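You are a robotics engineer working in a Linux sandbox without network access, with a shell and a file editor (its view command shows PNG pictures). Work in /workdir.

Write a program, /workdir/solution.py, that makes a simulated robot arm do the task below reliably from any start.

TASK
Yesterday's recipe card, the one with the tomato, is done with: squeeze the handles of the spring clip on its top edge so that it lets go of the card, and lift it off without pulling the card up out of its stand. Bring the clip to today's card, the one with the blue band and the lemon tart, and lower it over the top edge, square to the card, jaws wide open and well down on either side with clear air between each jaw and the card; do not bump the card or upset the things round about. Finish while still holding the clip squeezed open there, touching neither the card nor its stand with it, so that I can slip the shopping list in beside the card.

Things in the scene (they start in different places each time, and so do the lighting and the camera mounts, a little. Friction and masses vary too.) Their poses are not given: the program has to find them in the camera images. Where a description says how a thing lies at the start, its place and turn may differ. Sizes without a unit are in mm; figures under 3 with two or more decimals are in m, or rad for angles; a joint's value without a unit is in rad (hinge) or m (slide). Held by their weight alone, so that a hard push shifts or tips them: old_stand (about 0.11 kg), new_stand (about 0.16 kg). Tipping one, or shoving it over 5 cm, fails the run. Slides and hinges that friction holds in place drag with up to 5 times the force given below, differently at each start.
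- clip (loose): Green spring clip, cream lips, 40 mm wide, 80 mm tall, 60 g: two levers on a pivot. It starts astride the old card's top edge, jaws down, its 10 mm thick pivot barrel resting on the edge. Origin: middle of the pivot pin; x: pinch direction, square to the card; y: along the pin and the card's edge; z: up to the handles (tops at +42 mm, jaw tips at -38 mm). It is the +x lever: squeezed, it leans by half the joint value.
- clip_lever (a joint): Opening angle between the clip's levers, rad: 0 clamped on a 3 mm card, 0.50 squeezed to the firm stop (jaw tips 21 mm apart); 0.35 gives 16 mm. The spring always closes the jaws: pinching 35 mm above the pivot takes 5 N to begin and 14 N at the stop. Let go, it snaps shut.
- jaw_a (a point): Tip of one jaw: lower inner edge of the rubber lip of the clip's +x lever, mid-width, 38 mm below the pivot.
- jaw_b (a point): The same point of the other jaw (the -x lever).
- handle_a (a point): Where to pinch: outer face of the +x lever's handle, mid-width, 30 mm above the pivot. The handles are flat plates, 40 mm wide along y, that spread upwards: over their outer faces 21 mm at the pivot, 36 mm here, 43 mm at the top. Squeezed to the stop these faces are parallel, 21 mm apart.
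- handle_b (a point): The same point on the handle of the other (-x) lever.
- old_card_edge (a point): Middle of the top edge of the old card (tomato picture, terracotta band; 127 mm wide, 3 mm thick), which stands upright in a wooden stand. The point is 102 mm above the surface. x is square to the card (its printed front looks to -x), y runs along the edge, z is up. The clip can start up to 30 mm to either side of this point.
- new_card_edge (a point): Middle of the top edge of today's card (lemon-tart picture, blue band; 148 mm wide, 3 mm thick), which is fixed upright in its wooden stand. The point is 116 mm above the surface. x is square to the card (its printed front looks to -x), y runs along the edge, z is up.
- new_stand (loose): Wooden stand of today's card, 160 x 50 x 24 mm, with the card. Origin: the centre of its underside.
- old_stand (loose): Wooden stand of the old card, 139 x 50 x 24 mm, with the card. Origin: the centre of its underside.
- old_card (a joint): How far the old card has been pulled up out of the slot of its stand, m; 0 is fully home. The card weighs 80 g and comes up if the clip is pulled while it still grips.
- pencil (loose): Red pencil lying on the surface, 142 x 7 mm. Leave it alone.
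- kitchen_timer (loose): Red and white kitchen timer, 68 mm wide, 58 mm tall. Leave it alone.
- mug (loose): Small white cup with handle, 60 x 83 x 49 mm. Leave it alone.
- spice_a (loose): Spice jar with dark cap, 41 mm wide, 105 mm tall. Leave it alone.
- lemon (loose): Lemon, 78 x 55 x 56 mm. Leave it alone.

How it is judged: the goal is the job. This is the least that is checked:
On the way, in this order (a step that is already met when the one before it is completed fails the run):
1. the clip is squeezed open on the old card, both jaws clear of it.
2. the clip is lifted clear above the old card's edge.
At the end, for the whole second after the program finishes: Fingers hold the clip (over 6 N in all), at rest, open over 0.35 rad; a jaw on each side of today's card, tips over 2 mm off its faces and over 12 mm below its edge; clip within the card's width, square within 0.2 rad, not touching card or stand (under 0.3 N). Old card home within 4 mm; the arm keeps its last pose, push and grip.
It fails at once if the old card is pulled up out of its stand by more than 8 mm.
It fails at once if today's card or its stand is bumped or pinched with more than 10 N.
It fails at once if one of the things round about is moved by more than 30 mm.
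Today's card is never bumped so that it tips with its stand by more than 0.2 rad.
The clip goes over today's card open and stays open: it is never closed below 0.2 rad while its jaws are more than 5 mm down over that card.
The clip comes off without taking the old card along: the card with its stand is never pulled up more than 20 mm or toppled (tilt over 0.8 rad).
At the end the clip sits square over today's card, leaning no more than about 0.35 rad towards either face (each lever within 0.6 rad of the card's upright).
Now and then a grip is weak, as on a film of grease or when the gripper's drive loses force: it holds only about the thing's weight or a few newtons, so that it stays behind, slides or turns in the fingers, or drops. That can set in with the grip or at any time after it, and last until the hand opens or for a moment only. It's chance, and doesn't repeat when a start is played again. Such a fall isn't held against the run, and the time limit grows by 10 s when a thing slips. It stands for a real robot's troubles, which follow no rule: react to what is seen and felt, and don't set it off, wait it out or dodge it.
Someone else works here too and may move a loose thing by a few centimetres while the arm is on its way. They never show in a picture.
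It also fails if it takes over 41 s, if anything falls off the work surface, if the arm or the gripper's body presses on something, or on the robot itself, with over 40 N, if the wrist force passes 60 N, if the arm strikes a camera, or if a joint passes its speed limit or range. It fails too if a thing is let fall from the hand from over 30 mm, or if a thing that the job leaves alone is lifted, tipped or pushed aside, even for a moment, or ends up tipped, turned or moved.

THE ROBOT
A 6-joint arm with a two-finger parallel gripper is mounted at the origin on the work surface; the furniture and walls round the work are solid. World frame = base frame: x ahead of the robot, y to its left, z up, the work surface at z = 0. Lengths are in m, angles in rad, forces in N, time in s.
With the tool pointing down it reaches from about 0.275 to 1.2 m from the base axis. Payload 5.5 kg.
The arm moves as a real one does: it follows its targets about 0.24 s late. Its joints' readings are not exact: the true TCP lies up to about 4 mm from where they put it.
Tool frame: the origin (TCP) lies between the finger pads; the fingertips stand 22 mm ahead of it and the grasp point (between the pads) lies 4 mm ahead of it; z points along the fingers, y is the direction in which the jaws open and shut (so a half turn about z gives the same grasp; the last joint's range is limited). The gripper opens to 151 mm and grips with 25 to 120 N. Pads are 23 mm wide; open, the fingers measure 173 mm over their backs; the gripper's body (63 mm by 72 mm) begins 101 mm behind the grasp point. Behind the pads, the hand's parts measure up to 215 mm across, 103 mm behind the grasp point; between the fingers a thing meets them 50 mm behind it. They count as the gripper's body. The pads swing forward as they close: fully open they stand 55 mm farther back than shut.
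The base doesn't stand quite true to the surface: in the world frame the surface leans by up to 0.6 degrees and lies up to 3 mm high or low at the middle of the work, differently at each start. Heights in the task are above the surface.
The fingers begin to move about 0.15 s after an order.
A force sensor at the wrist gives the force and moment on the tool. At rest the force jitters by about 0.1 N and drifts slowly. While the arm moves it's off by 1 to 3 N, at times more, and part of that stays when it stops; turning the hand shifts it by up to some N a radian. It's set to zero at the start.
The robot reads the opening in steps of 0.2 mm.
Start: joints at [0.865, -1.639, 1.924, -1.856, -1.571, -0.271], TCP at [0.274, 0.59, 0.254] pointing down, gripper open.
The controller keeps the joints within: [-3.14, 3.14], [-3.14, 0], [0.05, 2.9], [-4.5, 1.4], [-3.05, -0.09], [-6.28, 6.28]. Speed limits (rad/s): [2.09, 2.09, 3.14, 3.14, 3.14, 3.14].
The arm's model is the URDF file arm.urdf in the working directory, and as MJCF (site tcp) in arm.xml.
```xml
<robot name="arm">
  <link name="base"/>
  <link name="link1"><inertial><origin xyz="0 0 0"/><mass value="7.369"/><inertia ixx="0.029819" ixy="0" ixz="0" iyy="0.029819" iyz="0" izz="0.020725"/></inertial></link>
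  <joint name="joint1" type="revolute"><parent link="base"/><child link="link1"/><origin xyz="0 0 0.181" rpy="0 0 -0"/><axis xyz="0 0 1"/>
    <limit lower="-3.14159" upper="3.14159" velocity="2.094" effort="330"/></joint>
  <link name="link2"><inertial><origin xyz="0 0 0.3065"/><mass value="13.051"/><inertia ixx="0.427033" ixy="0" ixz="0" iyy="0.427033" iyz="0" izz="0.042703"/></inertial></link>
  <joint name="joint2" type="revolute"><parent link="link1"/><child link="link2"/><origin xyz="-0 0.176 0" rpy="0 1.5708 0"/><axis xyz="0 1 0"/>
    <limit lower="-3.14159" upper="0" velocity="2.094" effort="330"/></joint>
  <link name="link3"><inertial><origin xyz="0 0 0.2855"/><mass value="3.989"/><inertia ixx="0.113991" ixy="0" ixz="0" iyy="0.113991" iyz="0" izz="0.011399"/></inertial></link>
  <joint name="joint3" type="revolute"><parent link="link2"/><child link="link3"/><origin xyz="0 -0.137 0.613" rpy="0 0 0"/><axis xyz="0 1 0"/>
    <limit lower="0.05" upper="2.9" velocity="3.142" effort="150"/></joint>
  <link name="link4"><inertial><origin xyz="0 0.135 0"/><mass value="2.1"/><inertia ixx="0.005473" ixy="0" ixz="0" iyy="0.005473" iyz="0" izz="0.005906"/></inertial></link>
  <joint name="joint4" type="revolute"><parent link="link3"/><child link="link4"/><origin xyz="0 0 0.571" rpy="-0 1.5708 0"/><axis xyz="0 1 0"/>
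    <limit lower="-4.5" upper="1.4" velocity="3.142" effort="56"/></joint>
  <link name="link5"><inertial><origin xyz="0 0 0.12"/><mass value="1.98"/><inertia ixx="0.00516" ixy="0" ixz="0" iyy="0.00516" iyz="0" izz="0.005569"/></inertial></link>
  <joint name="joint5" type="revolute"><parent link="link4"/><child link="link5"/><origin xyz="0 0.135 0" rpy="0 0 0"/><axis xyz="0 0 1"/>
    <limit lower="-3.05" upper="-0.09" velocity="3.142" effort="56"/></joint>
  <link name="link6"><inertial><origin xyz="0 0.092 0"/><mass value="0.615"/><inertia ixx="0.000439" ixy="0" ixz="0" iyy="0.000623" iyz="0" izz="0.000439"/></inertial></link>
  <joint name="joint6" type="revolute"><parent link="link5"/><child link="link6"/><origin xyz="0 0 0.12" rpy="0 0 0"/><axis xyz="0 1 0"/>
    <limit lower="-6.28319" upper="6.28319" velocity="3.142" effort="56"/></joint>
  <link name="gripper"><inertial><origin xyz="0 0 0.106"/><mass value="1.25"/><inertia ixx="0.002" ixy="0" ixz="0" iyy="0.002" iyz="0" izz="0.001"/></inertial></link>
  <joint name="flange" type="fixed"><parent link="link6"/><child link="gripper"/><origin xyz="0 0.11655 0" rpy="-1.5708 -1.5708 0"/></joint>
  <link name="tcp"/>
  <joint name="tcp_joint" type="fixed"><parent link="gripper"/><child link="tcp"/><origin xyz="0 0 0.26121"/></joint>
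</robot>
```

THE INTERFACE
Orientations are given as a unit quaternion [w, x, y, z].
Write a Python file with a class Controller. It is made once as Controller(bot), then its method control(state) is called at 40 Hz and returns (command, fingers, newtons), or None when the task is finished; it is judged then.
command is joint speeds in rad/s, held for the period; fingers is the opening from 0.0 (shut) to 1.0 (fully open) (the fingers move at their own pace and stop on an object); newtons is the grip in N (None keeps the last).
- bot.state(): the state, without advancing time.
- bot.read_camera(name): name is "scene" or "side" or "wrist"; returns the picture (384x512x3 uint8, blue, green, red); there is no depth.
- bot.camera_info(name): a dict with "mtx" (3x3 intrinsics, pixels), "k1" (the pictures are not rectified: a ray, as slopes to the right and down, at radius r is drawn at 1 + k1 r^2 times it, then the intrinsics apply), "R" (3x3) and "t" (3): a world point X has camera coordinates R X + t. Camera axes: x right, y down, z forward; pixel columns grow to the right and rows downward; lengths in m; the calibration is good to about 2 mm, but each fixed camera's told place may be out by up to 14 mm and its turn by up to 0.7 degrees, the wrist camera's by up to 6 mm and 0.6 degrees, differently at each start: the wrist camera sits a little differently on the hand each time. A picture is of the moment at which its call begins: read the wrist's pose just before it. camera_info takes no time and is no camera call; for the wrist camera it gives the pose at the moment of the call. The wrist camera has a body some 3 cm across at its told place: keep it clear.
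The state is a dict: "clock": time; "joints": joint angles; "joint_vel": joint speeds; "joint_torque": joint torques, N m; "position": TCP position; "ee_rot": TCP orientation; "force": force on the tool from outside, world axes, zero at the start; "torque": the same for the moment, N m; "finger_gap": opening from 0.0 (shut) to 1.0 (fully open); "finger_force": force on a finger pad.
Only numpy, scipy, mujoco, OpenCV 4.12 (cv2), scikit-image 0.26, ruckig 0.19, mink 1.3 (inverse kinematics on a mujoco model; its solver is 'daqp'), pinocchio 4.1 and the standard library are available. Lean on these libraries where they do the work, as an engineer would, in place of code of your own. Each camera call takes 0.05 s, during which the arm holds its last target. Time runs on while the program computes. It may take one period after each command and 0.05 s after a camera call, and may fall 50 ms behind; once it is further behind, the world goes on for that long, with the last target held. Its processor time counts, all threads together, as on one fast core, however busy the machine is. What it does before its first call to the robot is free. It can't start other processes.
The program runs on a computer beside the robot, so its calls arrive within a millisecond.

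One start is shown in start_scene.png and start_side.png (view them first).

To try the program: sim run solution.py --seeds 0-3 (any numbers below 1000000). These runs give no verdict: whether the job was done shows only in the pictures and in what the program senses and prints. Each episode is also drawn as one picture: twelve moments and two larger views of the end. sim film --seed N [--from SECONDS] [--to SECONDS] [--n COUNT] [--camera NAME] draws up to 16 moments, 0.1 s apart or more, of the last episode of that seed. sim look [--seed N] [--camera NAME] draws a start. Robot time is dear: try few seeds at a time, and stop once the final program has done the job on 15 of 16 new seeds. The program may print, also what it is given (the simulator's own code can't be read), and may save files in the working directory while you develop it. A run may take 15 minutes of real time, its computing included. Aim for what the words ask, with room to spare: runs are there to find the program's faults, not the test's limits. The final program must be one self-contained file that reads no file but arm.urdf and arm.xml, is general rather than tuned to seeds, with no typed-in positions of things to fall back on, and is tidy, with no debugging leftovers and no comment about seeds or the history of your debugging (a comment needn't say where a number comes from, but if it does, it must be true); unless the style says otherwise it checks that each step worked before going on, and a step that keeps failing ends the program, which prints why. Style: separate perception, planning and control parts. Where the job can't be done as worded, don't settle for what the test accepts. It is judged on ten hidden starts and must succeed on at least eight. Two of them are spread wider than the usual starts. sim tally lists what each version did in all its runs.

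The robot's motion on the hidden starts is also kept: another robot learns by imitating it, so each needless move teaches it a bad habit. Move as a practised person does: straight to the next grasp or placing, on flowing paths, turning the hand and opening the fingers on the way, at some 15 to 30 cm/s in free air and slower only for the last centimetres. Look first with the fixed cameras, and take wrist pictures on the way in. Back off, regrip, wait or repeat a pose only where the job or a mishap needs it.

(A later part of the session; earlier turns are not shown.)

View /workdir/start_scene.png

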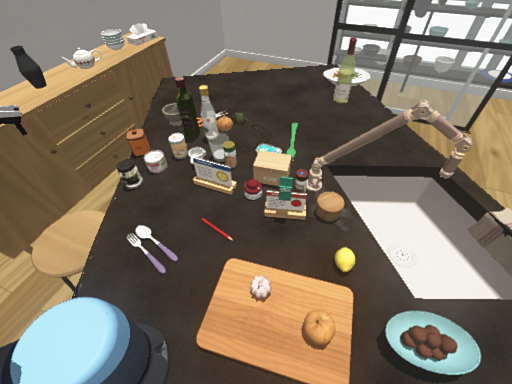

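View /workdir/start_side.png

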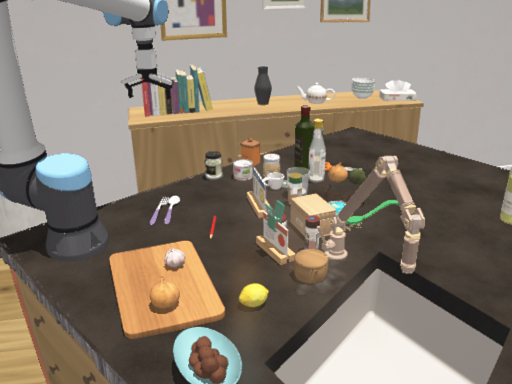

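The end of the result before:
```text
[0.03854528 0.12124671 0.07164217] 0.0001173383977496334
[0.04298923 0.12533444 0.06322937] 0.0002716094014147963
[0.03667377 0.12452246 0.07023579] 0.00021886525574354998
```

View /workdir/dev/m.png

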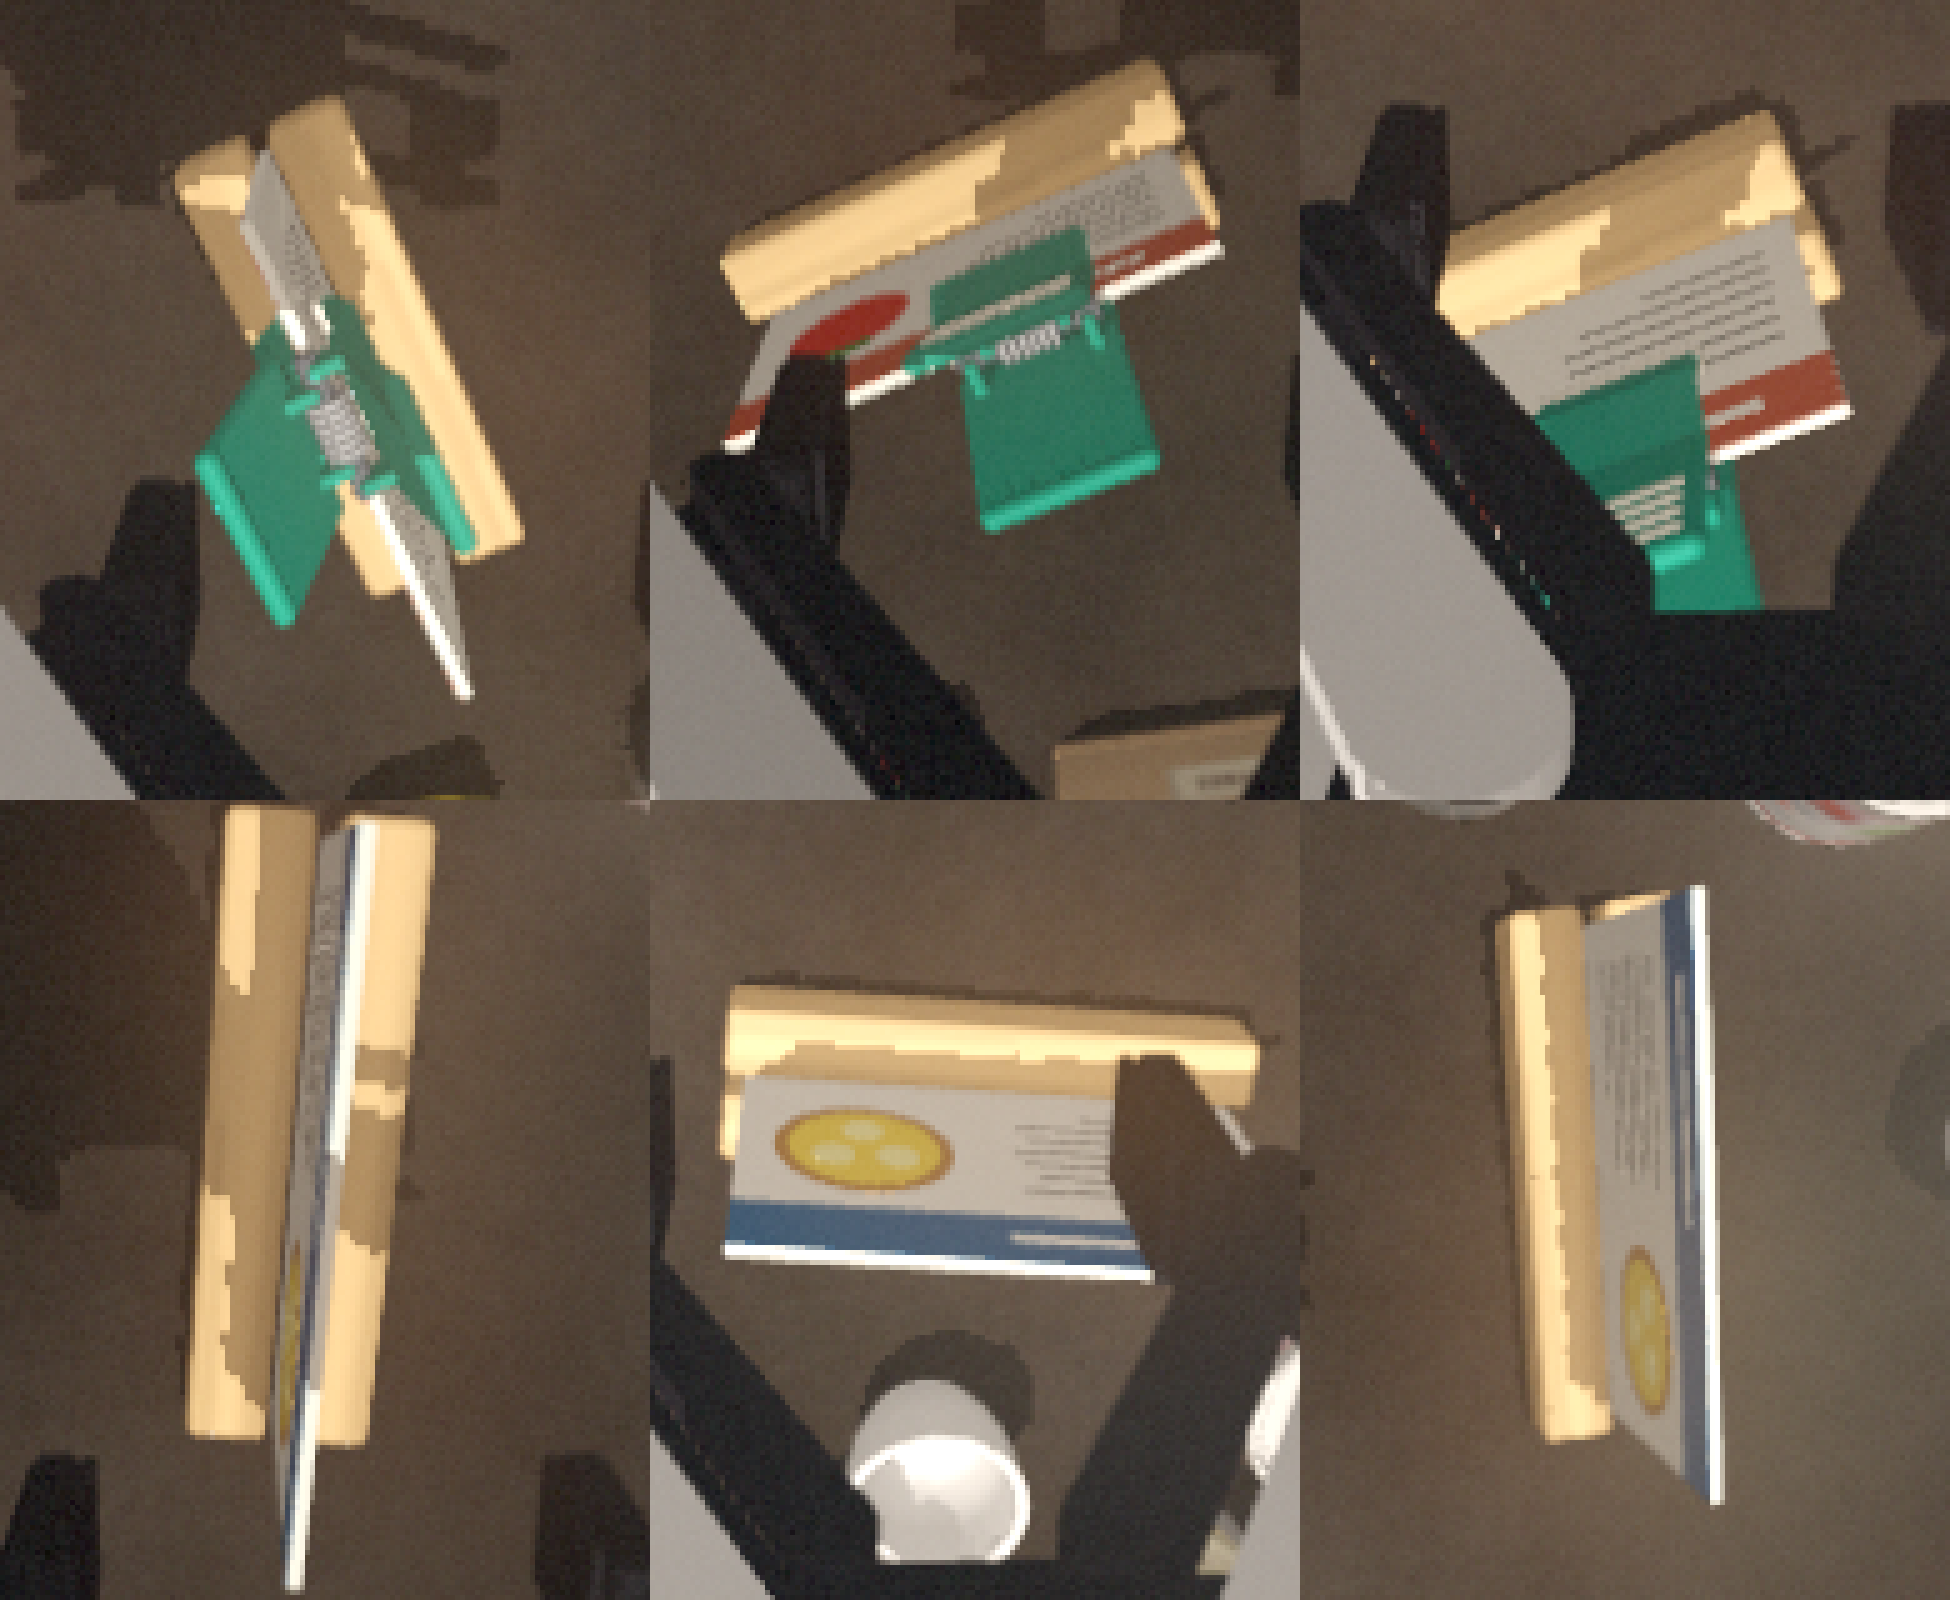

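```bash
cd /workdir; cat > dev/p_head.py <<'E'
"""Move a spring clip from yesterday's recipe card to today's and hold it open there.

Perception  finds both cards with the fixed cameras, then fits their shapes to the edges in
            wrist pictures. The fingertips are fitted too, which calibrates the wrist camera.
Planning    turns these estimates into hand poses and into smooth paths between them.
Control     follows the paths, checks each step, and reacts to a failing grip.

Lengths are in m and angles in rad, except in the shape tables, which are in mm.
"""
import os
from collections import namedtuple

import cv2
import mujoco
import numpy as np
from ruckig import InputParameter, Ruckig, Synchronization, Trajectory
from scipy.ndimage import maximum_filter
from scipy.spatial.transform import Rotation

cv2.setNumThreads(1)

MM = 1e-3
PERIOD = 0.025

FULL_GAP = 0.151          # gripper opening
FINGER_LINK = 0.080       # radius of the arc on which the pads swing
FINGERTIP = 0.022         # fingertips ahead of the TCP
GRASP_POINT = 0.004       # middle of the pads ahead of the TCP

PIVOT_OVER_EDGE = 0.005   # clip's pivot above the edge that it rests on
PINCH_OVER_PIVOT = 0.030
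JAW_UNDER_PIVOT = 0.0364  # jaw tips below the pivot when the clip is open
CLIP_STOP = 0.50          # opening angle at the firm stop
SQUEEZED_GAP = 0.021      # over the handles at the stop


class Failure(Exception):
    """A step cannot be completed."""


def rotation(vector):
    return cv2.Rodrigues(np.asarray(vector, float))[0]


def transform(rot, position):
    pose = np.eye(4)
    pose[:3, :3], pose[:3, 3] = rot, position
    return pose


def apply(pose, points):
    return points @ pose[:3, :3].T + pose[:3, 3]


def tool_pose(state):
    rot = Rotation.from_quat(np.roll(state["ee_rot"], -1)).as_matrix()
    return transform(rot, state["position"])


def pad_retreat(gap):
    """How far the pads stand back from where they are when shut."""
    return FINGER_LINK - np.sqrt(FINGER_LINK ** 2 - (gap / 2) ** 2)


E
cat > dev/p_perc.py <<'E'
# ======================================================================================
# Perception: shapes
# ======================================================================================

EMPTY, WOOD, PAPER, RIM, BLUE, RED, GREEN, PAD, HAND = range(9)


class Prism:
    """A convex outline in (x, z), in mm and anticlockwise, drawn out along y."""

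    def __init__(self, outline, width, surface, sides=None, spacing=5.0):
        a = np.array(outline, float)
        b = np.roll(a, -1, axis=0)
        out = (b - a)[:, ::-1] * [1, -1]
        out /= np.linalg.norm(out, axis=1, keepdims=True)
        self.normals = np.vstack([np.insert(out, 1, 0, axis=1), [[0, 1, 0], [0, -1, 0]]])
        self.offsets = np.r_[(out * a).sum(1), width / 2, width / 2] * MM
        self.surfaces = np.array([(sides or {}).get(i, surface) for i in range(len(a) + 2)])
        near, far = (np.insert(a, 1, y, axis=1) for y in (-width / 2, width / 2))
        self.corners = np.vstack([near, far]) * MM
        points, tangents = [], []
        ends = np.vstack([far, np.roll(near, -1, axis=0), np.roll(far, -1, axis=0)])
        for start, end in zip(np.vstack([near, near, far]), ends):
            length = np.linalg.norm(end - start)
            count = max(1, round(length / spacing))
            points.append(start + np.outer((np.arange(count) + 0.5) / count, end - start))
            tangents.append(np.tile((end - start) / length, (count, 1)))
        self.points, self.tangents = np.vstack(points) * MM, np.vstack(tangents)

    def hit(self, origin, rays):
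        """Ray parameter of the first hit (inf for a miss) and the surface met there."""
        rate = self.normals @ rays.T
        with np.errstate(divide="ignore", invalid="ignore"):
            cross = (self.offsets - self.normals @ origin)[:, None] / rate
        entries = np.where(rate < 0, cross, -np.inf)
        enter, leave = entries.max(0), np.where(rate > 0, cross, np.inf).min(0)
        return np.where((enter < leave) & (enter > 0), enter, np.inf), self.surfaces[entries.argmax(0)]


SAME = np.eye(4)
HALF_TURN = np.diag([-1.0, -1.0, 1.0, 1.0])
# The clip's axes in the tool frame: it is pinched along tool y and its handles point back.
CLIP_IN_TOOL = np.array([[0.0, 1, 0], [1, 0, 0], [0, 0, -1]])


class Card:
    """A card in its stand. Origin: middle of the top edge; the print faces -x."""

    def __init__(self, name, width, height, band, band_height):
        self.name, self.width, self.height = name, width * MM, height * MM
        top = 24 - height
        rail = Prism([(2, -height), (25, -height), (25, top - 5), (23.5, top - 1.5), (20, top), (2, top)],
                     width + 12, WOOD, spacing=7)
        sheet = Prism([(-1.5, top - 15), (1.5, top - 15), (1.5, -band_height), (-1.5, -band_height)],
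                      width, PAPER, spacing=8)
        head = Prism([(-1.5, -band_height), (1.5, -band_height), (1.5, 0), (-1.5, 0)],
                     width, PAPER, {2: RIM, 3: band}, spacing=3)
        self.parts = [(rail, SAME), (rail, HALF_TURN), (sheet, SAME), (head, SAME)]


OLD = Card("old card", 127, 102, RED, 16)
NEW = Card("today's card", 148, 116, BLUE, 18)
HANDLE = Prism([(6.6, 0.5), (10.5, -0.5), (21.4, 41.2), (20, 42.5), (17.5, 42.2)], 40, GREEN, spacing=3)
JAW = Prism([(3.5, -38), (7, -38), (10.5, -0.5), (6.6, 0.5)], 40, GREEN, spacing=3)
FINGER_PAD = Prism([(0, 0), (0, -20), (9, -20), (9, 0)][::1], 23, HAND, spacing=2.5)
PAD_FACE = Prism([(0, 0), (6, 0), (6, 20), (0, 20)], 23, PAD, spacing=2.5)
FINGER_BACK = Prism([(4, 3), (7, 0), (16, 0), (44, 50), (44, 70), (4, 70)], 23, HAND)
PALM = Prism([(-42, 66), (42, 66), (42, 130), (-42, 130)], 63, HAND)


def placed(parts, pose):
    return [(prism, pose @ local) for prism, local in parts]


def clip_parts(opening):
    """The clip about its pivot, with both levers leaning alike."""
    lean = transform(rotation([0, -opening / 2, 0]), [0, 0, 0])
    return [(prism, side @ lean) for side in (SAME, HALF_TURN) for prism in (HANDLE, JAW)]


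def clip_on_card(slide):
    return placed(clip_parts(0.0), transform(np.eye(3), [0, slide, PIVOT_OVER_EDGE]))


def hand_parts(gap):
    """The gripper in the tool frame: true to shape at the pads, generous elsewhere."""
    back = pad_retreat(gap) / MM
    half = gap / 2 / MM
    link = Prism([(half + 4, back + 22), (half + 44, back + 48), (52, 130), (8, 130), (8, 100)], 38, HAND, spacing=200)
    base = transform(CLIP_IN_TOOL, [0, 0, FINGERTIP])
    tip = transform(np.eye(3), [gap / 2, 0, back * MM])
    parts = [(PALM, base @ transform(np.eye(3), [0, 0, 0.045]))]
    for side in (SAME, HALF_TURN):
        parts += [(PAD_FACE, base @ side @ tip), (FINGER_BACK, base @ side @ tip), (link, base @ side)]
    return parts


def cast(parts, origin, rays):
    """Distance, in ray lengths, to the nearest part along each ray, and its surface."""
    depth, surface = np.full(len(rays), np.inf), np.full(len(rays), EMPTY)
    for prism, pose in parts:
        rot = pose[:3, :3]
        distance, met = prism.hit((origin - pose[:3, 3]) @ rot, rays @ rot)
        nearer = distance < depth
        depth[nearer], surface[nearer] = distance[nearer], met[nearer]
    return depth, surface


# ======================================================================================
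# Perception: pictures
# ======================================================================================

class View:
    """A picture, the camera that took it, and the hand at that moment."""

    def __init__(self, image, info, state):
        self.image = image
        self.focal, self.centre = np.diag(info["mtx"])[:2], info["mtx"][:2, 2]
        self.k1 = info["k1"]
        self.told = np.linalg.inv(transform(info["R"], info["t"]))
        self.tool, self.gap = tool_pose(state), state["finger_gap"] * FULL_GAP
        self.size = np.array(image.shape[1::-1])

    def pixels(self, camera, points):
        local = (points - camera[:3, 3]) @ camera[:3, :3]
        return self.draw(local[..., :2] / np.maximum(local[..., 2:], 0.02))

    def draw(self, slopes):
        radius2 = np.minimum(slopes[..., :1] ** 2 + slopes[..., 1:] ** 2, 1.6)
        return slopes * (1 + self.k1 * radius2) * self.focal + self.centre

    def rays(self, camera, pixels):
        slopes = drawn = (pixels - self.centre) / self.focal
        for _ in range(5):
            slopes = drawn / (1 + self.k1 * (slopes ** 2).sum(1, keepdims=True))
        return np.c_[slopes, np.ones(len(slopes))] @ camera[:3, :3].T

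    def inside(self, pixels, margin):
        return ((pixels > margin) & (pixels < self.size - 1 - margin)).all(-1)


def sample(image, pixels):
    return cv2.remap(image, pixels.astype(np.float32), None, cv2.INTER_LINEAR)


# How well a pixel's colour (columns) bears out the surface expected there (rows).
#                       other  dark  wood  white  blue   red  green yellow hidden
AGREEMENT = np.float32([[0.0,  0.3, -0.6, -0.1,   0.0,  0.0, -1.0,  0.0,  0.0],    # EMPTY
                        [-0.4, -1.2,  1.0, -0.4,  -0.4, -0.6, -0.4, -0.3,  0.0],   # WOOD
                        [-0.2, -1.0, -0.4,  0.7,  -0.2,  0.2, -1.0,  0.5,  0.0],   # PAPER
                        [-0.3, -1.5, -0.8,  2.0,   0.3,  0.0, -1.0, -0.5,  0.0],   # RIM
                        [0.0, -0.5, -1.0, -0.3,   3.0, -3.0, -2.0, -1.0,  0.0],    # BLUE
                        [0.0, -0.7, -0.6, -0.3,  -3.0,  2.0, -0.5, -1.0,  0.0],    # RED
                        [-0.7, -1.2, -1.2, -0.5,  -0.7, -1.2,  2.0, -1.2,  0.0]])  # GREEN


def colour_classes(image):
    """The column of AGREEMENT that each pixel falls in."""
    hue, sat, val = cv2.split(cv2.cvtColor(image, cv2.COLOR_BGR2HSV))
    dark = np.clip(1.9 * np.percentile(val[::4, ::4], 30), 85, 125)
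    bright = val > dark
    classes = np.where(bright, 0, 1).astype(np.uint8)
    classes[bright & (hue >= 11) & (hue <= 30) & (sat >= 55) & (sat <= 140)] = 2
    classes[bright & (sat < 55)] = 3
    classes[(hue >= 98) & (hue <= 122) & (sat > 55) & (val > 45)] = 4
    classes[((hue <= 8) | (hue >= 172)) & (sat > 110) & (val > 65)] = 5
    classes[(hue >= 70) & (hue <= 90) & (sat > 90) & (val > 45)] = 6
    classes[bright & (hue >= 20) & (hue <= 34) & (sat > 140)] = 7
    return classes


def card_pose(x, y, z, yaw, lean_x=0.0, lean_y=0.0):
    return transform(rotation([0, 0, yaw]) @ rotation([lean_x, lean_y, 0]), [x, y, z])


Match = namedtuple("Match", "place score share")


class Matcher:
    """Searches a picture for an upright card by laying its coloured shape over it."""

    def __init__(self, view, camera, hiding=()):
        self.view, self.camera = view, camera
        classes = colour_classes(view.image)
        for prism, pose in hiding:
            outline = cv2.convexHull(view.pixels(camera, apply(pose, prism.corners)).astype(np.int32))
            cv2.fillConvexPoly(classes, outline, 8)
        self.classes = np.pad(classes[1:-1, 1:-1], 1, constant_values=8)
        self.maps = np.stack([cv2.blur(cv2.LUT(self.classes, np.resize(row, 256)), (3, 3)) for row in AGREEMENT])

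    def _template(self, parts, pose, count):
        """Points spread evenly over the shape's image and a margin: place, surface, area."""
        parts = placed(parts, pose)
        eye = self.camera[:3, 3]
        corners = np.vstack([apply(at, prism.corners) for prism, at in parts])
        forward = corners.mean(0) - eye
        distance = np.linalg.norm(forward)
        forward /= distance
        across = np.cross(forward, pose[:3, 1] + 0.3 * pose[:3, 0])
        across /= np.linalg.norm(across)
        axes = np.array([across, np.cross(forward, across)])
        slopes = (corners - eye) @ axes.T / ((corners - eye) @ forward)[:, None]
        low, high = slopes.min(0) - 0.012 / distance, slopes.max(0) + 0.012 / distance
        step = np.sqrt(np.prod(high - low) / count)
        grid = np.stack(np.meshgrid(*(np.arange(a, b, step) for a, b in zip(low, high))), -1)
        rays = forward + grid.reshape(-1, 2) @ axes
        depth, surface = cast(parts, eye, rays)
        reach = 2 * max(1, round(0.008 / distance / step)) + 1
        keep = maximum_filter((surface != EMPTY).reshape(grid.shape[:2]), reach).ravel()
        ground = (corners[:, 2].min() - eye[2]) / rays[:, 2]
        points = eye + rays * np.where(surface == EMPTY, ground, depth)[:, None]
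        return points[keep], surface[keep], (step * distance / 0.01) ** 2

    def _lookup(self, points, shifts):
        rot = self.camera[:3, :3]
        local = np.float32((points - self.camera[:3, 3]) @ rot).T[:, None] + np.float32(shifts @ rot[:2]).T[:, :, None]
        u, v = local[:2] / np.maximum(local[2], 0.02)
        stretch = 1 + np.float32(self.view.k1) * np.minimum(u * u + v * v, 1.6)
        (fu, fv), (cu, cv), (width, height) = self.view.focal.tolist(), self.view.centre.tolist(), self.view.size.tolist()
        column = np.clip(u * stretch * fu + (cu + 0.5), 0, width - 1).astype(np.int32)
        return np.clip(v * stretch * fv + (cv + 0.5), 0, height - 1).astype(np.int32) * width + column

    def search(self, parts, place, reach, step, turns, count=330):
        """Best (x, y, z, yaw) near place, its score in cm^2, and that as a share of the most possible."""
        line = np.arange(-round(reach / step), round(reach / step) + 1) * step
        shifts = np.stack(np.meshgrid(line, line), -1).reshape(-1, 2)
        best = None
        for turn in turns:
            points, surface, area = self._template(parts, card_pose(*place[:3], place[3] + turn), count)
            index = self._lookup(points, shifts)
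            scores = area * self.maps.take(index + surface * self.classes.size).sum(1)
            k = scores.argmax()
            if best is None or scores[k] > best.score:
                most = area * AGREEMENT.max(1)[surface][self.classes.take(index[k]) != 8].sum()
                best = Match(place + np.r_[shifts[k], 0, turn], scores[k], scores[k] / max(most, 1.0))
        return best

    def likely_places(self, card, count):
        """Peaks, over the arm's reach, of wood at the surface with the card's top above it."""
        cell = 0.008
        grid = np.stack(np.meshgrid(np.arange(0.25, 0.95, cell), np.arange(-0.55, 0.55, cell)), -1)

        def level(surface, height, size):
            pixels = self.view.pixels(self.camera, np.insert(grid, 2, height, axis=2))
            return cv2.blur(sample(np.maximum(self.maps[surface], 0), pixels), (size, size))

        if card is OLD:
            top = level(GREEN, card.height + 0.01, 5)
        else:
            top = level(BLUE, card.height - 0.008, 7) + 0.3 * level(RIM, card.height - 0.008, 7)
        wood, wide = level(WOOD, 0.015, 7), level(WOOD, 0.015, 19)
        vote = top * np.maximum(maximum_filter(wood - wide, 5), 0)
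        peaks = np.argwhere((vote == maximum_filter(vote, 9)) & (vote > 0))
        peaks = peaks[np.argsort(-vote[tuple(peaks.T)])[:count]]
        return [np.r_[grid[row, column], card.height, 0.0] for row, column in peaks]


def card_parts(card, slide):
    return card.parts + (clip_on_card(slide) if card is OLD and slide is not None else [])


def survey(views, card, avoid=None):
    """Find a card in the fixed cameras' pictures: its (x, y, z, yaw), and the clip's place along it."""
    main, other = views
    parts = card_parts(card, 0.0)
    found = []
    for place in main.likely_places(card, 2 if card is OLD else 4):
        match = main.search(parts, place, 0.036, 0.009, np.arange(-1.0, 1.1, 0.25), 220)
        if avoid is None or np.linalg.norm(match.place[:2] - avoid[:2]) > 0.05:
            found.append(match)
    best = None
    for match in sorted(found, key=lambda m: -m.score)[:2]:
        slides = np.arange(-0.03, 0.031, 0.015) if card is OLD else [0.0]
        tries = [main.search(card_parts(card, s), match.place, 0.024, 0.006, [0.0], 600) for s in slides]
        k = int(np.argmax([m.score for m in tries]))
        parts = card_parts(card, slides[k])
        match = main.search(parts, tries[k].place, 0.009, 0.003, np.arange(-0.18, 0.19, 0.06), 900)
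        second = other.search(parts, match.place, 0.042, 0.006, [0.0], 400)
        score = match.score + max(second.score, 0.0)
        if best is None or score > best[0]:
            best = (score, match, slides[k], second)
    return best


# ======================================================================================
# Perception: tracking with the wrist camera
# ======================================================================================

def edge_filters():
    """Weights of blue, green and red that rise from the first surface to the second."""
    table = np.zeros((9, 9, 3))
    light, greenness, paleness = [0.33, 0.33, 0.33], [0, 0.8, -0.8], [1.0, 0, -0.8]
    for low, high, weights in [
            (EMPTY, WOOD, [0, 0.4, 0.5]), (EMPTY, PAPER, light), (EMPTY, RIM, light),
            (WOOD, PAPER, paleness), (WOOD, RIM, paleness), (PAPER, RIM, light),
            (BLUE, RIM, [0, 0.3, 0.5]), (RED, RIM, [0.5, 0.3, 0]),
            (EMPTY, GREEN, greenness), (WOOD, GREEN, greenness), (PAPER, GREEN, greenness),
            (RIM, GREEN, greenness), (RED, GREEN, greenness), (BLUE, GREEN, greenness), (PAD, GREEN, greenness),
            (PAD, EMPTY, [1, 1, 1]), (PAD, WOOD, light)]:
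        table[low, high], table[high, low] = weights, np.negative(weights)
    return table


class Tracker:
    """Iterated Kalman filter over the wrist camera's mount, both cards and the clip."""

    MOUNT = slice(0, 6)                               # shift and turn, in the camera's frame
    CARD = {OLD: slice(6, 12), NEW: slice(12, 18)}    # arguments of card_pose
    SLIDE = 18                                        # clip along the old card's edge
    HELD = slice(19, 22)                              # clip in the hand: along x and z, turn about y
    FILTERS = edge_filters()
    EDGE_NOISE = 1.2    # pixels
    MIN_STEP = 9.0      # grey levels per pixel

    def __init__(self):
        self.x = np.zeros(22)
        self.cov = np.diag(np.r_[[0.003] * 3, [0.006] * 3, [0.01] * 16] ** 2)
        self.holding = False
        self.sightings = {OLD: 0, NEW: 0}

    def _reset(self, part, value, spread):
        index = np.atleast_1d(np.arange(len(self.x))[part])
        self.x[index] = value
        self.cov[index, :] = self.cov[:, index] = 0
        self.cov[index, index] = np.square(spread)

    def start_card(self, card, place, slide=None):
        self._reset(self.CARD[card], np.r_[place, 0, 0], [0.015, 0.015, 0.004, 0.1, 0.01, 0.01])
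        if slide is not None:
            self._reset(self.SLIDE, slide, 0.015)
        self.sightings[card] = 0

    def take_clip(self, depth):
        self._reset(self.HELD, [0, depth, 0], [0.0015, 0.002, 0.01])
        self.holding = True

    def place(self, card):
        return self.x[self.CARD[card]][:4].copy()

    def pose(self, card):
        return card_pose(*self.x[self.CARD[card]])

    def pivot_on_card(self):
        return apply(self.pose(OLD), np.array([0, self.x[self.SLIDE], PIVOT_OVER_EDGE]))

    def clip_in_hand(self):
        return self._held(self.x)

    def _held(self, x):
        along, depth, turn = x[self.HELD]
        return transform(rotation([0, turn, 0]) @ CLIP_IN_TOOL, [along, 0, depth])

    def _frames(self, x, view, card):
        """Poses of the camera and of the three bodies in view: card, clip, hand."""
        mount = x[self.MOUNT]
        camera = view.told @ transform(rotation(mount[3:]), mount[:3])
        if self.holding:
            clip = view.tool @ self._held(x)
        else:
            clip = card_pose(*x[self.CARD[OLD]]) @ transform(np.eye(3), [0, x[self.SLIDE], PIVOT_OVER_EDGE])
        return camera, (card_pose(*x[self.CARD[card]]), clip, view.tool)

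    def _edges(self, view, card, bodies):
        """Points on the bodies' visible colour boundaries: body, point, image normal, filter."""
        camera, frames = self._frames(self.x, view, card)
        rows = [(np.full(len(prism.points), k), apply(at, prism.points), prism.tangents @ at[:3, :3].T)
                for k, parts in enumerate(bodies) for prism, at in parts if prism.surfaces[0] != HAND]
        body, points, tangents = (np.concatenate(column) for column in zip(*rows))
        frame = np.array(frames)[body]
        world = np.einsum("nij,nj->ni", frame[:, :3, :3], points) + frame[:, :3, 3]
        tangents = np.einsum("nij,nj->ni", frame[:, :3, :3], tangents)
        eye = camera[:3, 3]
        side = np.cross(world - eye, tangents)
        side *= 0.05 * MM / np.linalg.norm(side, axis=1, keepdims=True)
        scene = [part for parts, at in zip(bodies, frames) for part in placed(parts, at)]
        depth, surface = cast(scene, eye, np.vstack([world - side, world + side]) - eye)
        depth, surface = depth.reshape(2, -1), surface.reshape(2, -1)
        filters = self.FILTERS[surface[0], surface[1]]
        pixels = view.pixels(camera, world)
        along = view.pixels(camera, world + tangents * MM) - pixels
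        normals = along[:, ::-1] * [1, -1] / np.linalg.norm(along, axis=1, keepdims=True)
        normals *= np.sign((normals * (view.pixels(camera, world + side) - pixels)).sum(1, keepdims=True))
        keep = (np.abs(depth.min(0) - 1) < 0.004) & filters.any(1) & view.inside(pixels, 8)
        return body[keep], points[keep], normals[keep], filters[keep]

    def _predict(self, x, view, card, body, points):
        camera, frames = self._frames(x, view, card)
        world = np.empty_like(points)
        for k, frame in enumerate(frames):
            world[body == k] = apply(frame, points[body == k])
        return view.pixels(camera, world)

    def _measure(self, image, pixels, normals, filters, reach):
        """Distance along each normal to the nearest strong step of the right kind, and whether there is one."""
        offsets = np.arange(-reach - 1, reach + 1.1, 0.5)
        strip = sample(image, pixels[:, None] + offsets[:, None] * normals[:, None])
        profile = np.einsum("nkc,nc->nk", strip, filters)
        step = (profile[:, 4:] + profile[:, 3:-1] - profile[:, 1:-3] - profile[:, :-4]) / 3
        offsets = offsets[2:-2]
        peak = (step[:, 1:-1] >= step[:, :-2]) & (step[:, 1:-1] > step[:, 2:])
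        k = 1 + (peak * step[:, 1:-1] * np.exp(-(offsets[1:-1] / reach) ** 2)).argmax(1)
        before, at, after = (step[np.arange(len(k)), k + i] for i in (-1, 0, 1))
        found = (at > self.MIN_STEP) & (at >= before) & (at > after)
        shift = 0.25 * (after - before) / np.maximum(2 * at - before - after, 1e-6)
        return np.where(found, offsets[k] + shift, 0.0), found

    def fit(self, view, card, bodies, reaches):
        """Update the estimate from one picture. Yields between rounds; returns what was borne out."""
        image = view.image.astype(np.float32)
        prior, prior_info = self.x.copy(), np.linalg.inv(self.cov)
        for round_, reach in enumerate(reaches):
            if round_ in (0, 2):
                body, points, normals, filters = self._edges(view, card, bodies)
                if len(body) < 10:
                    return np.zeros(3), np.zeros(3)
                pixels = self._predict(self.x, view, card, body, points)
                jacobian = np.array([((self._predict(self.x + step, view, card, body, points) - pixels) * normals).sum(1)
                                     for step in 1e-5 * np.eye(len(self.x))]).T / 1e-5
                yield
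            pixels = self._predict(self.x, view, card, body, points)
            error, found = self._measure(image, pixels, normals, filters, reach)
            change = np.zeros_like(self.x)
            for scale in (reach, reach / 2, reach / 3.5):
                weight = found / (1 + ((error - jacobian @ change) / scale) ** 2) ** 2 / self.EDGE_NOISE ** 2
                info = prior_info + (jacobian.T * weight) @ jacobian
                change = np.linalg.solve(info, jacobian.T @ (weight * error) + prior_info @ (prior - self.x))
            self.x = self.x + change
        self.cov = np.linalg.inv(info)
        good = found & (np.abs(error - jacobian @ change) < 1.0)
        self.dbg = (pixels, normals, error, found, good, body, points)
        return np.bincount(body[good], minlength=3), np.bincount(body, minlength=3)
E
cat > dev/lib.py <<'E'
exec(open('/workdir/dev/p_head.py').read()+open('/workdir/dev/p_perc.py').read())
import pickle,time,glob
np.set_printoptions(precision=4,suppress=True,linewidth=200)
def run(g):
    try:
        while True: next(g)
    except StopIteration as e: return e.value
def crop(im,c,w,h,s):
    x0,y0=int(c[0])-w//2,int(c[1])-h//2
    o=cv2.resize(cv2.copyMakeBorder(im,300,300,300,300,0)[y0+300:y0+300+h,x0+300:x0+300+w],None,fx=s,fy=s,interpolation=cv2.INTER_NEAREST)
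    return o,(lambda p:((p-[x0,y0]+.5)*s-.5))
def mont(T,n,fn='/workdir/dev/m.png'):
    while len(T)%n: T.append(T[0]*0)
    cv2.imwrite(fn,np.vstack([np.hstack(T[i:i+n]) for i in range(0,len(T),n)]))
E
cat > dev/t1.py <<'E'
from lib import *
T=[]
for f in sorted(glob.glob('/workdir/dev/g_*.pkl')):
    d=pickle.load(open(f,'rb')); t=time.process_time()
    V=[View(*d[n],d['st']) for n in ('scene','side')]; M=[Matcher(v,v.told) for v in V]
    o=survey(M,OLD); n=survey(M,NEW,o[1].place)
    print(f[-8:],round(time.process_time()-t,2),*[f"{b[1].place.round(3)} {b[1].score:.0f} {b[1].share:.2f} s{b[2]:.3f} side {b[3].score:.0f} {b[3].share:.2f} {(b[3].place-b[1].place)[:2]} |" for b in (o,n)])
    im,m=crop(V[0].image,(230,195),240,140,2)
    for c,b in ((OLD,o),(NEW,n)):
        for p,at in placed(card_parts(c,b[2]),card_pose(*b[1].place)):
            cv2.polylines(im,[cv2.convexHull(m(V[0].pixels(V[0].told,apply(at,p.corners))).astype(np.int32))],True,(255,0,255))
    pal=np.uint8([[90,0,90],[0,0,0],[60,140,220],[255,255,255],[255,0,0],[0,0,255],[0,255,0],[0,255,255],[50,50,50]])
    T+= [im,crop(pal[M[0].classes],(230,195),240,140,2)[0]]
mont(T,4)
E
cd dev; OMP_NUM_THREADS=1 python t1.py
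```

View /workdir/dev/m.png

```text
/g_0.pkl 0.14 [ 0.486  0.161  0.102 -0.44 ] 62 0.50 s0.030 side 53 0.46 [-0.012  0.006] | [ 0.554 -0.168  0.116  0.19 ] 115 0.62 s0.000 side 84 0.64 [-0.006  0.006] |
/g_1.pkl 0.13 [0.577 0.212 0.102 0.19 ] 100 0.55 s0.000 side 64 0.47 [ 0.006 -0.036] | [ 0.434 -0.231  0.116  0.19 ] 79 0.46 s0.000 side 57 0.50 [ 0.006 -0.024] |
g_10.pkl 0.12 [ 0.429 -0.188  0.102  0.25 ] 104 0.64 s0.000 side 69 0.53 [-0.006  0.006] | [0.565 0.222 0.116 0.38 ] 124 0.64 s0.000 side 87 0.58 [-0.012 -0.006] |
g_11.pkl 0.12 [0.553 0.11  0.102 0.06 ] 99 0.57 s0.000 side 40 0.36 [0.018 0.024] | [ 0.466 -0.261  0.116 -0.25 ] 108 0.65 s0.000 side 52 0.70 [0.018 0.018] |
/g_2.pkl 0.12 [ 0.492 -0.176  0.102  0.38 ] 110 0.66 s0.015 side 106 0.67 [ 0.    -0.018] | [ 0.507  0.255  0.116 -0.06 ] 78 0.55 s0.000 side 30 0.41 [ 0.    -0.024] |
/g_3.pkl 0.12 [ 0.466 -0.194  0.102  0.43 ] 102 0.61 s0.030 side 103 0.63 [0.018 0.012] | [ 0.469  0.238  0.116 -0.25 ] 76 0.60 s0.000 side 43 0.63 [0.018 0.03 ] |
/g_4.pkl 0.12 [ 0.499 -0.2    0.102  0.   ] 81 0.50 s-0.015 side 44 0.43 [0. 0.] | [ 0.694 -0.413  0.116 -0.12 ] 30 0.16 s0.000 side -28 -0.26 [ 0.042 -0.042] |
/g_5.pkl 0.12 [ 0.458  0.242  0.102 -0.31 ] 52 0.42 s0.015 side 30 0.31 [-0.012  0.03 ] | [ 0.695 -0.413  0.116 -0.12 ] 33 0.17 s0.000 side -54 -0.50 [ 0.03  -0.042] |
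/g_6.pkl 0.12 [ 0.529 -0.187  0.102  0.37 ] 99 0.60 s0.015 side 98 0.62 [0.    0.012] | [ 0.442  0.232  0.116 -0.37 ] 48 0.46 s0.000 side 55 0.70 [0.006 0.018] |
/g_7.pkl 0.12 [ 0.478 -0.042  0.102 -0.25 ] 50 0.33 s-0.015 side 39 0.44 [-0.006  0.012] | [0.563 0.097 0.116 0.31 ] 71 0.37 s0.000 side 71 0.48 [0.    0.018] |
/g_8.pkl 0.12 [0.386 0.306 0.102 0.25 ] 81 0.50 s-0.015 side 25 0.21 [-0.006 -0.024] | [ 0.551 -0.114  0.116 -0.12 ] 68 0.40 s0.000 side 42 0.53 [-0.012 -0.018] |
/g_9.pkl 0.12 [ 0.519 -0.003  0.102 -0.18 ] 97 0.62 s-0.030 side 30 0.35 [-0.012  0.024] | [0.498 0.257 0.116 0.37 ] 114 0.61 s0.000 side 75 0.54 [-0.012  0.03 ] |
```

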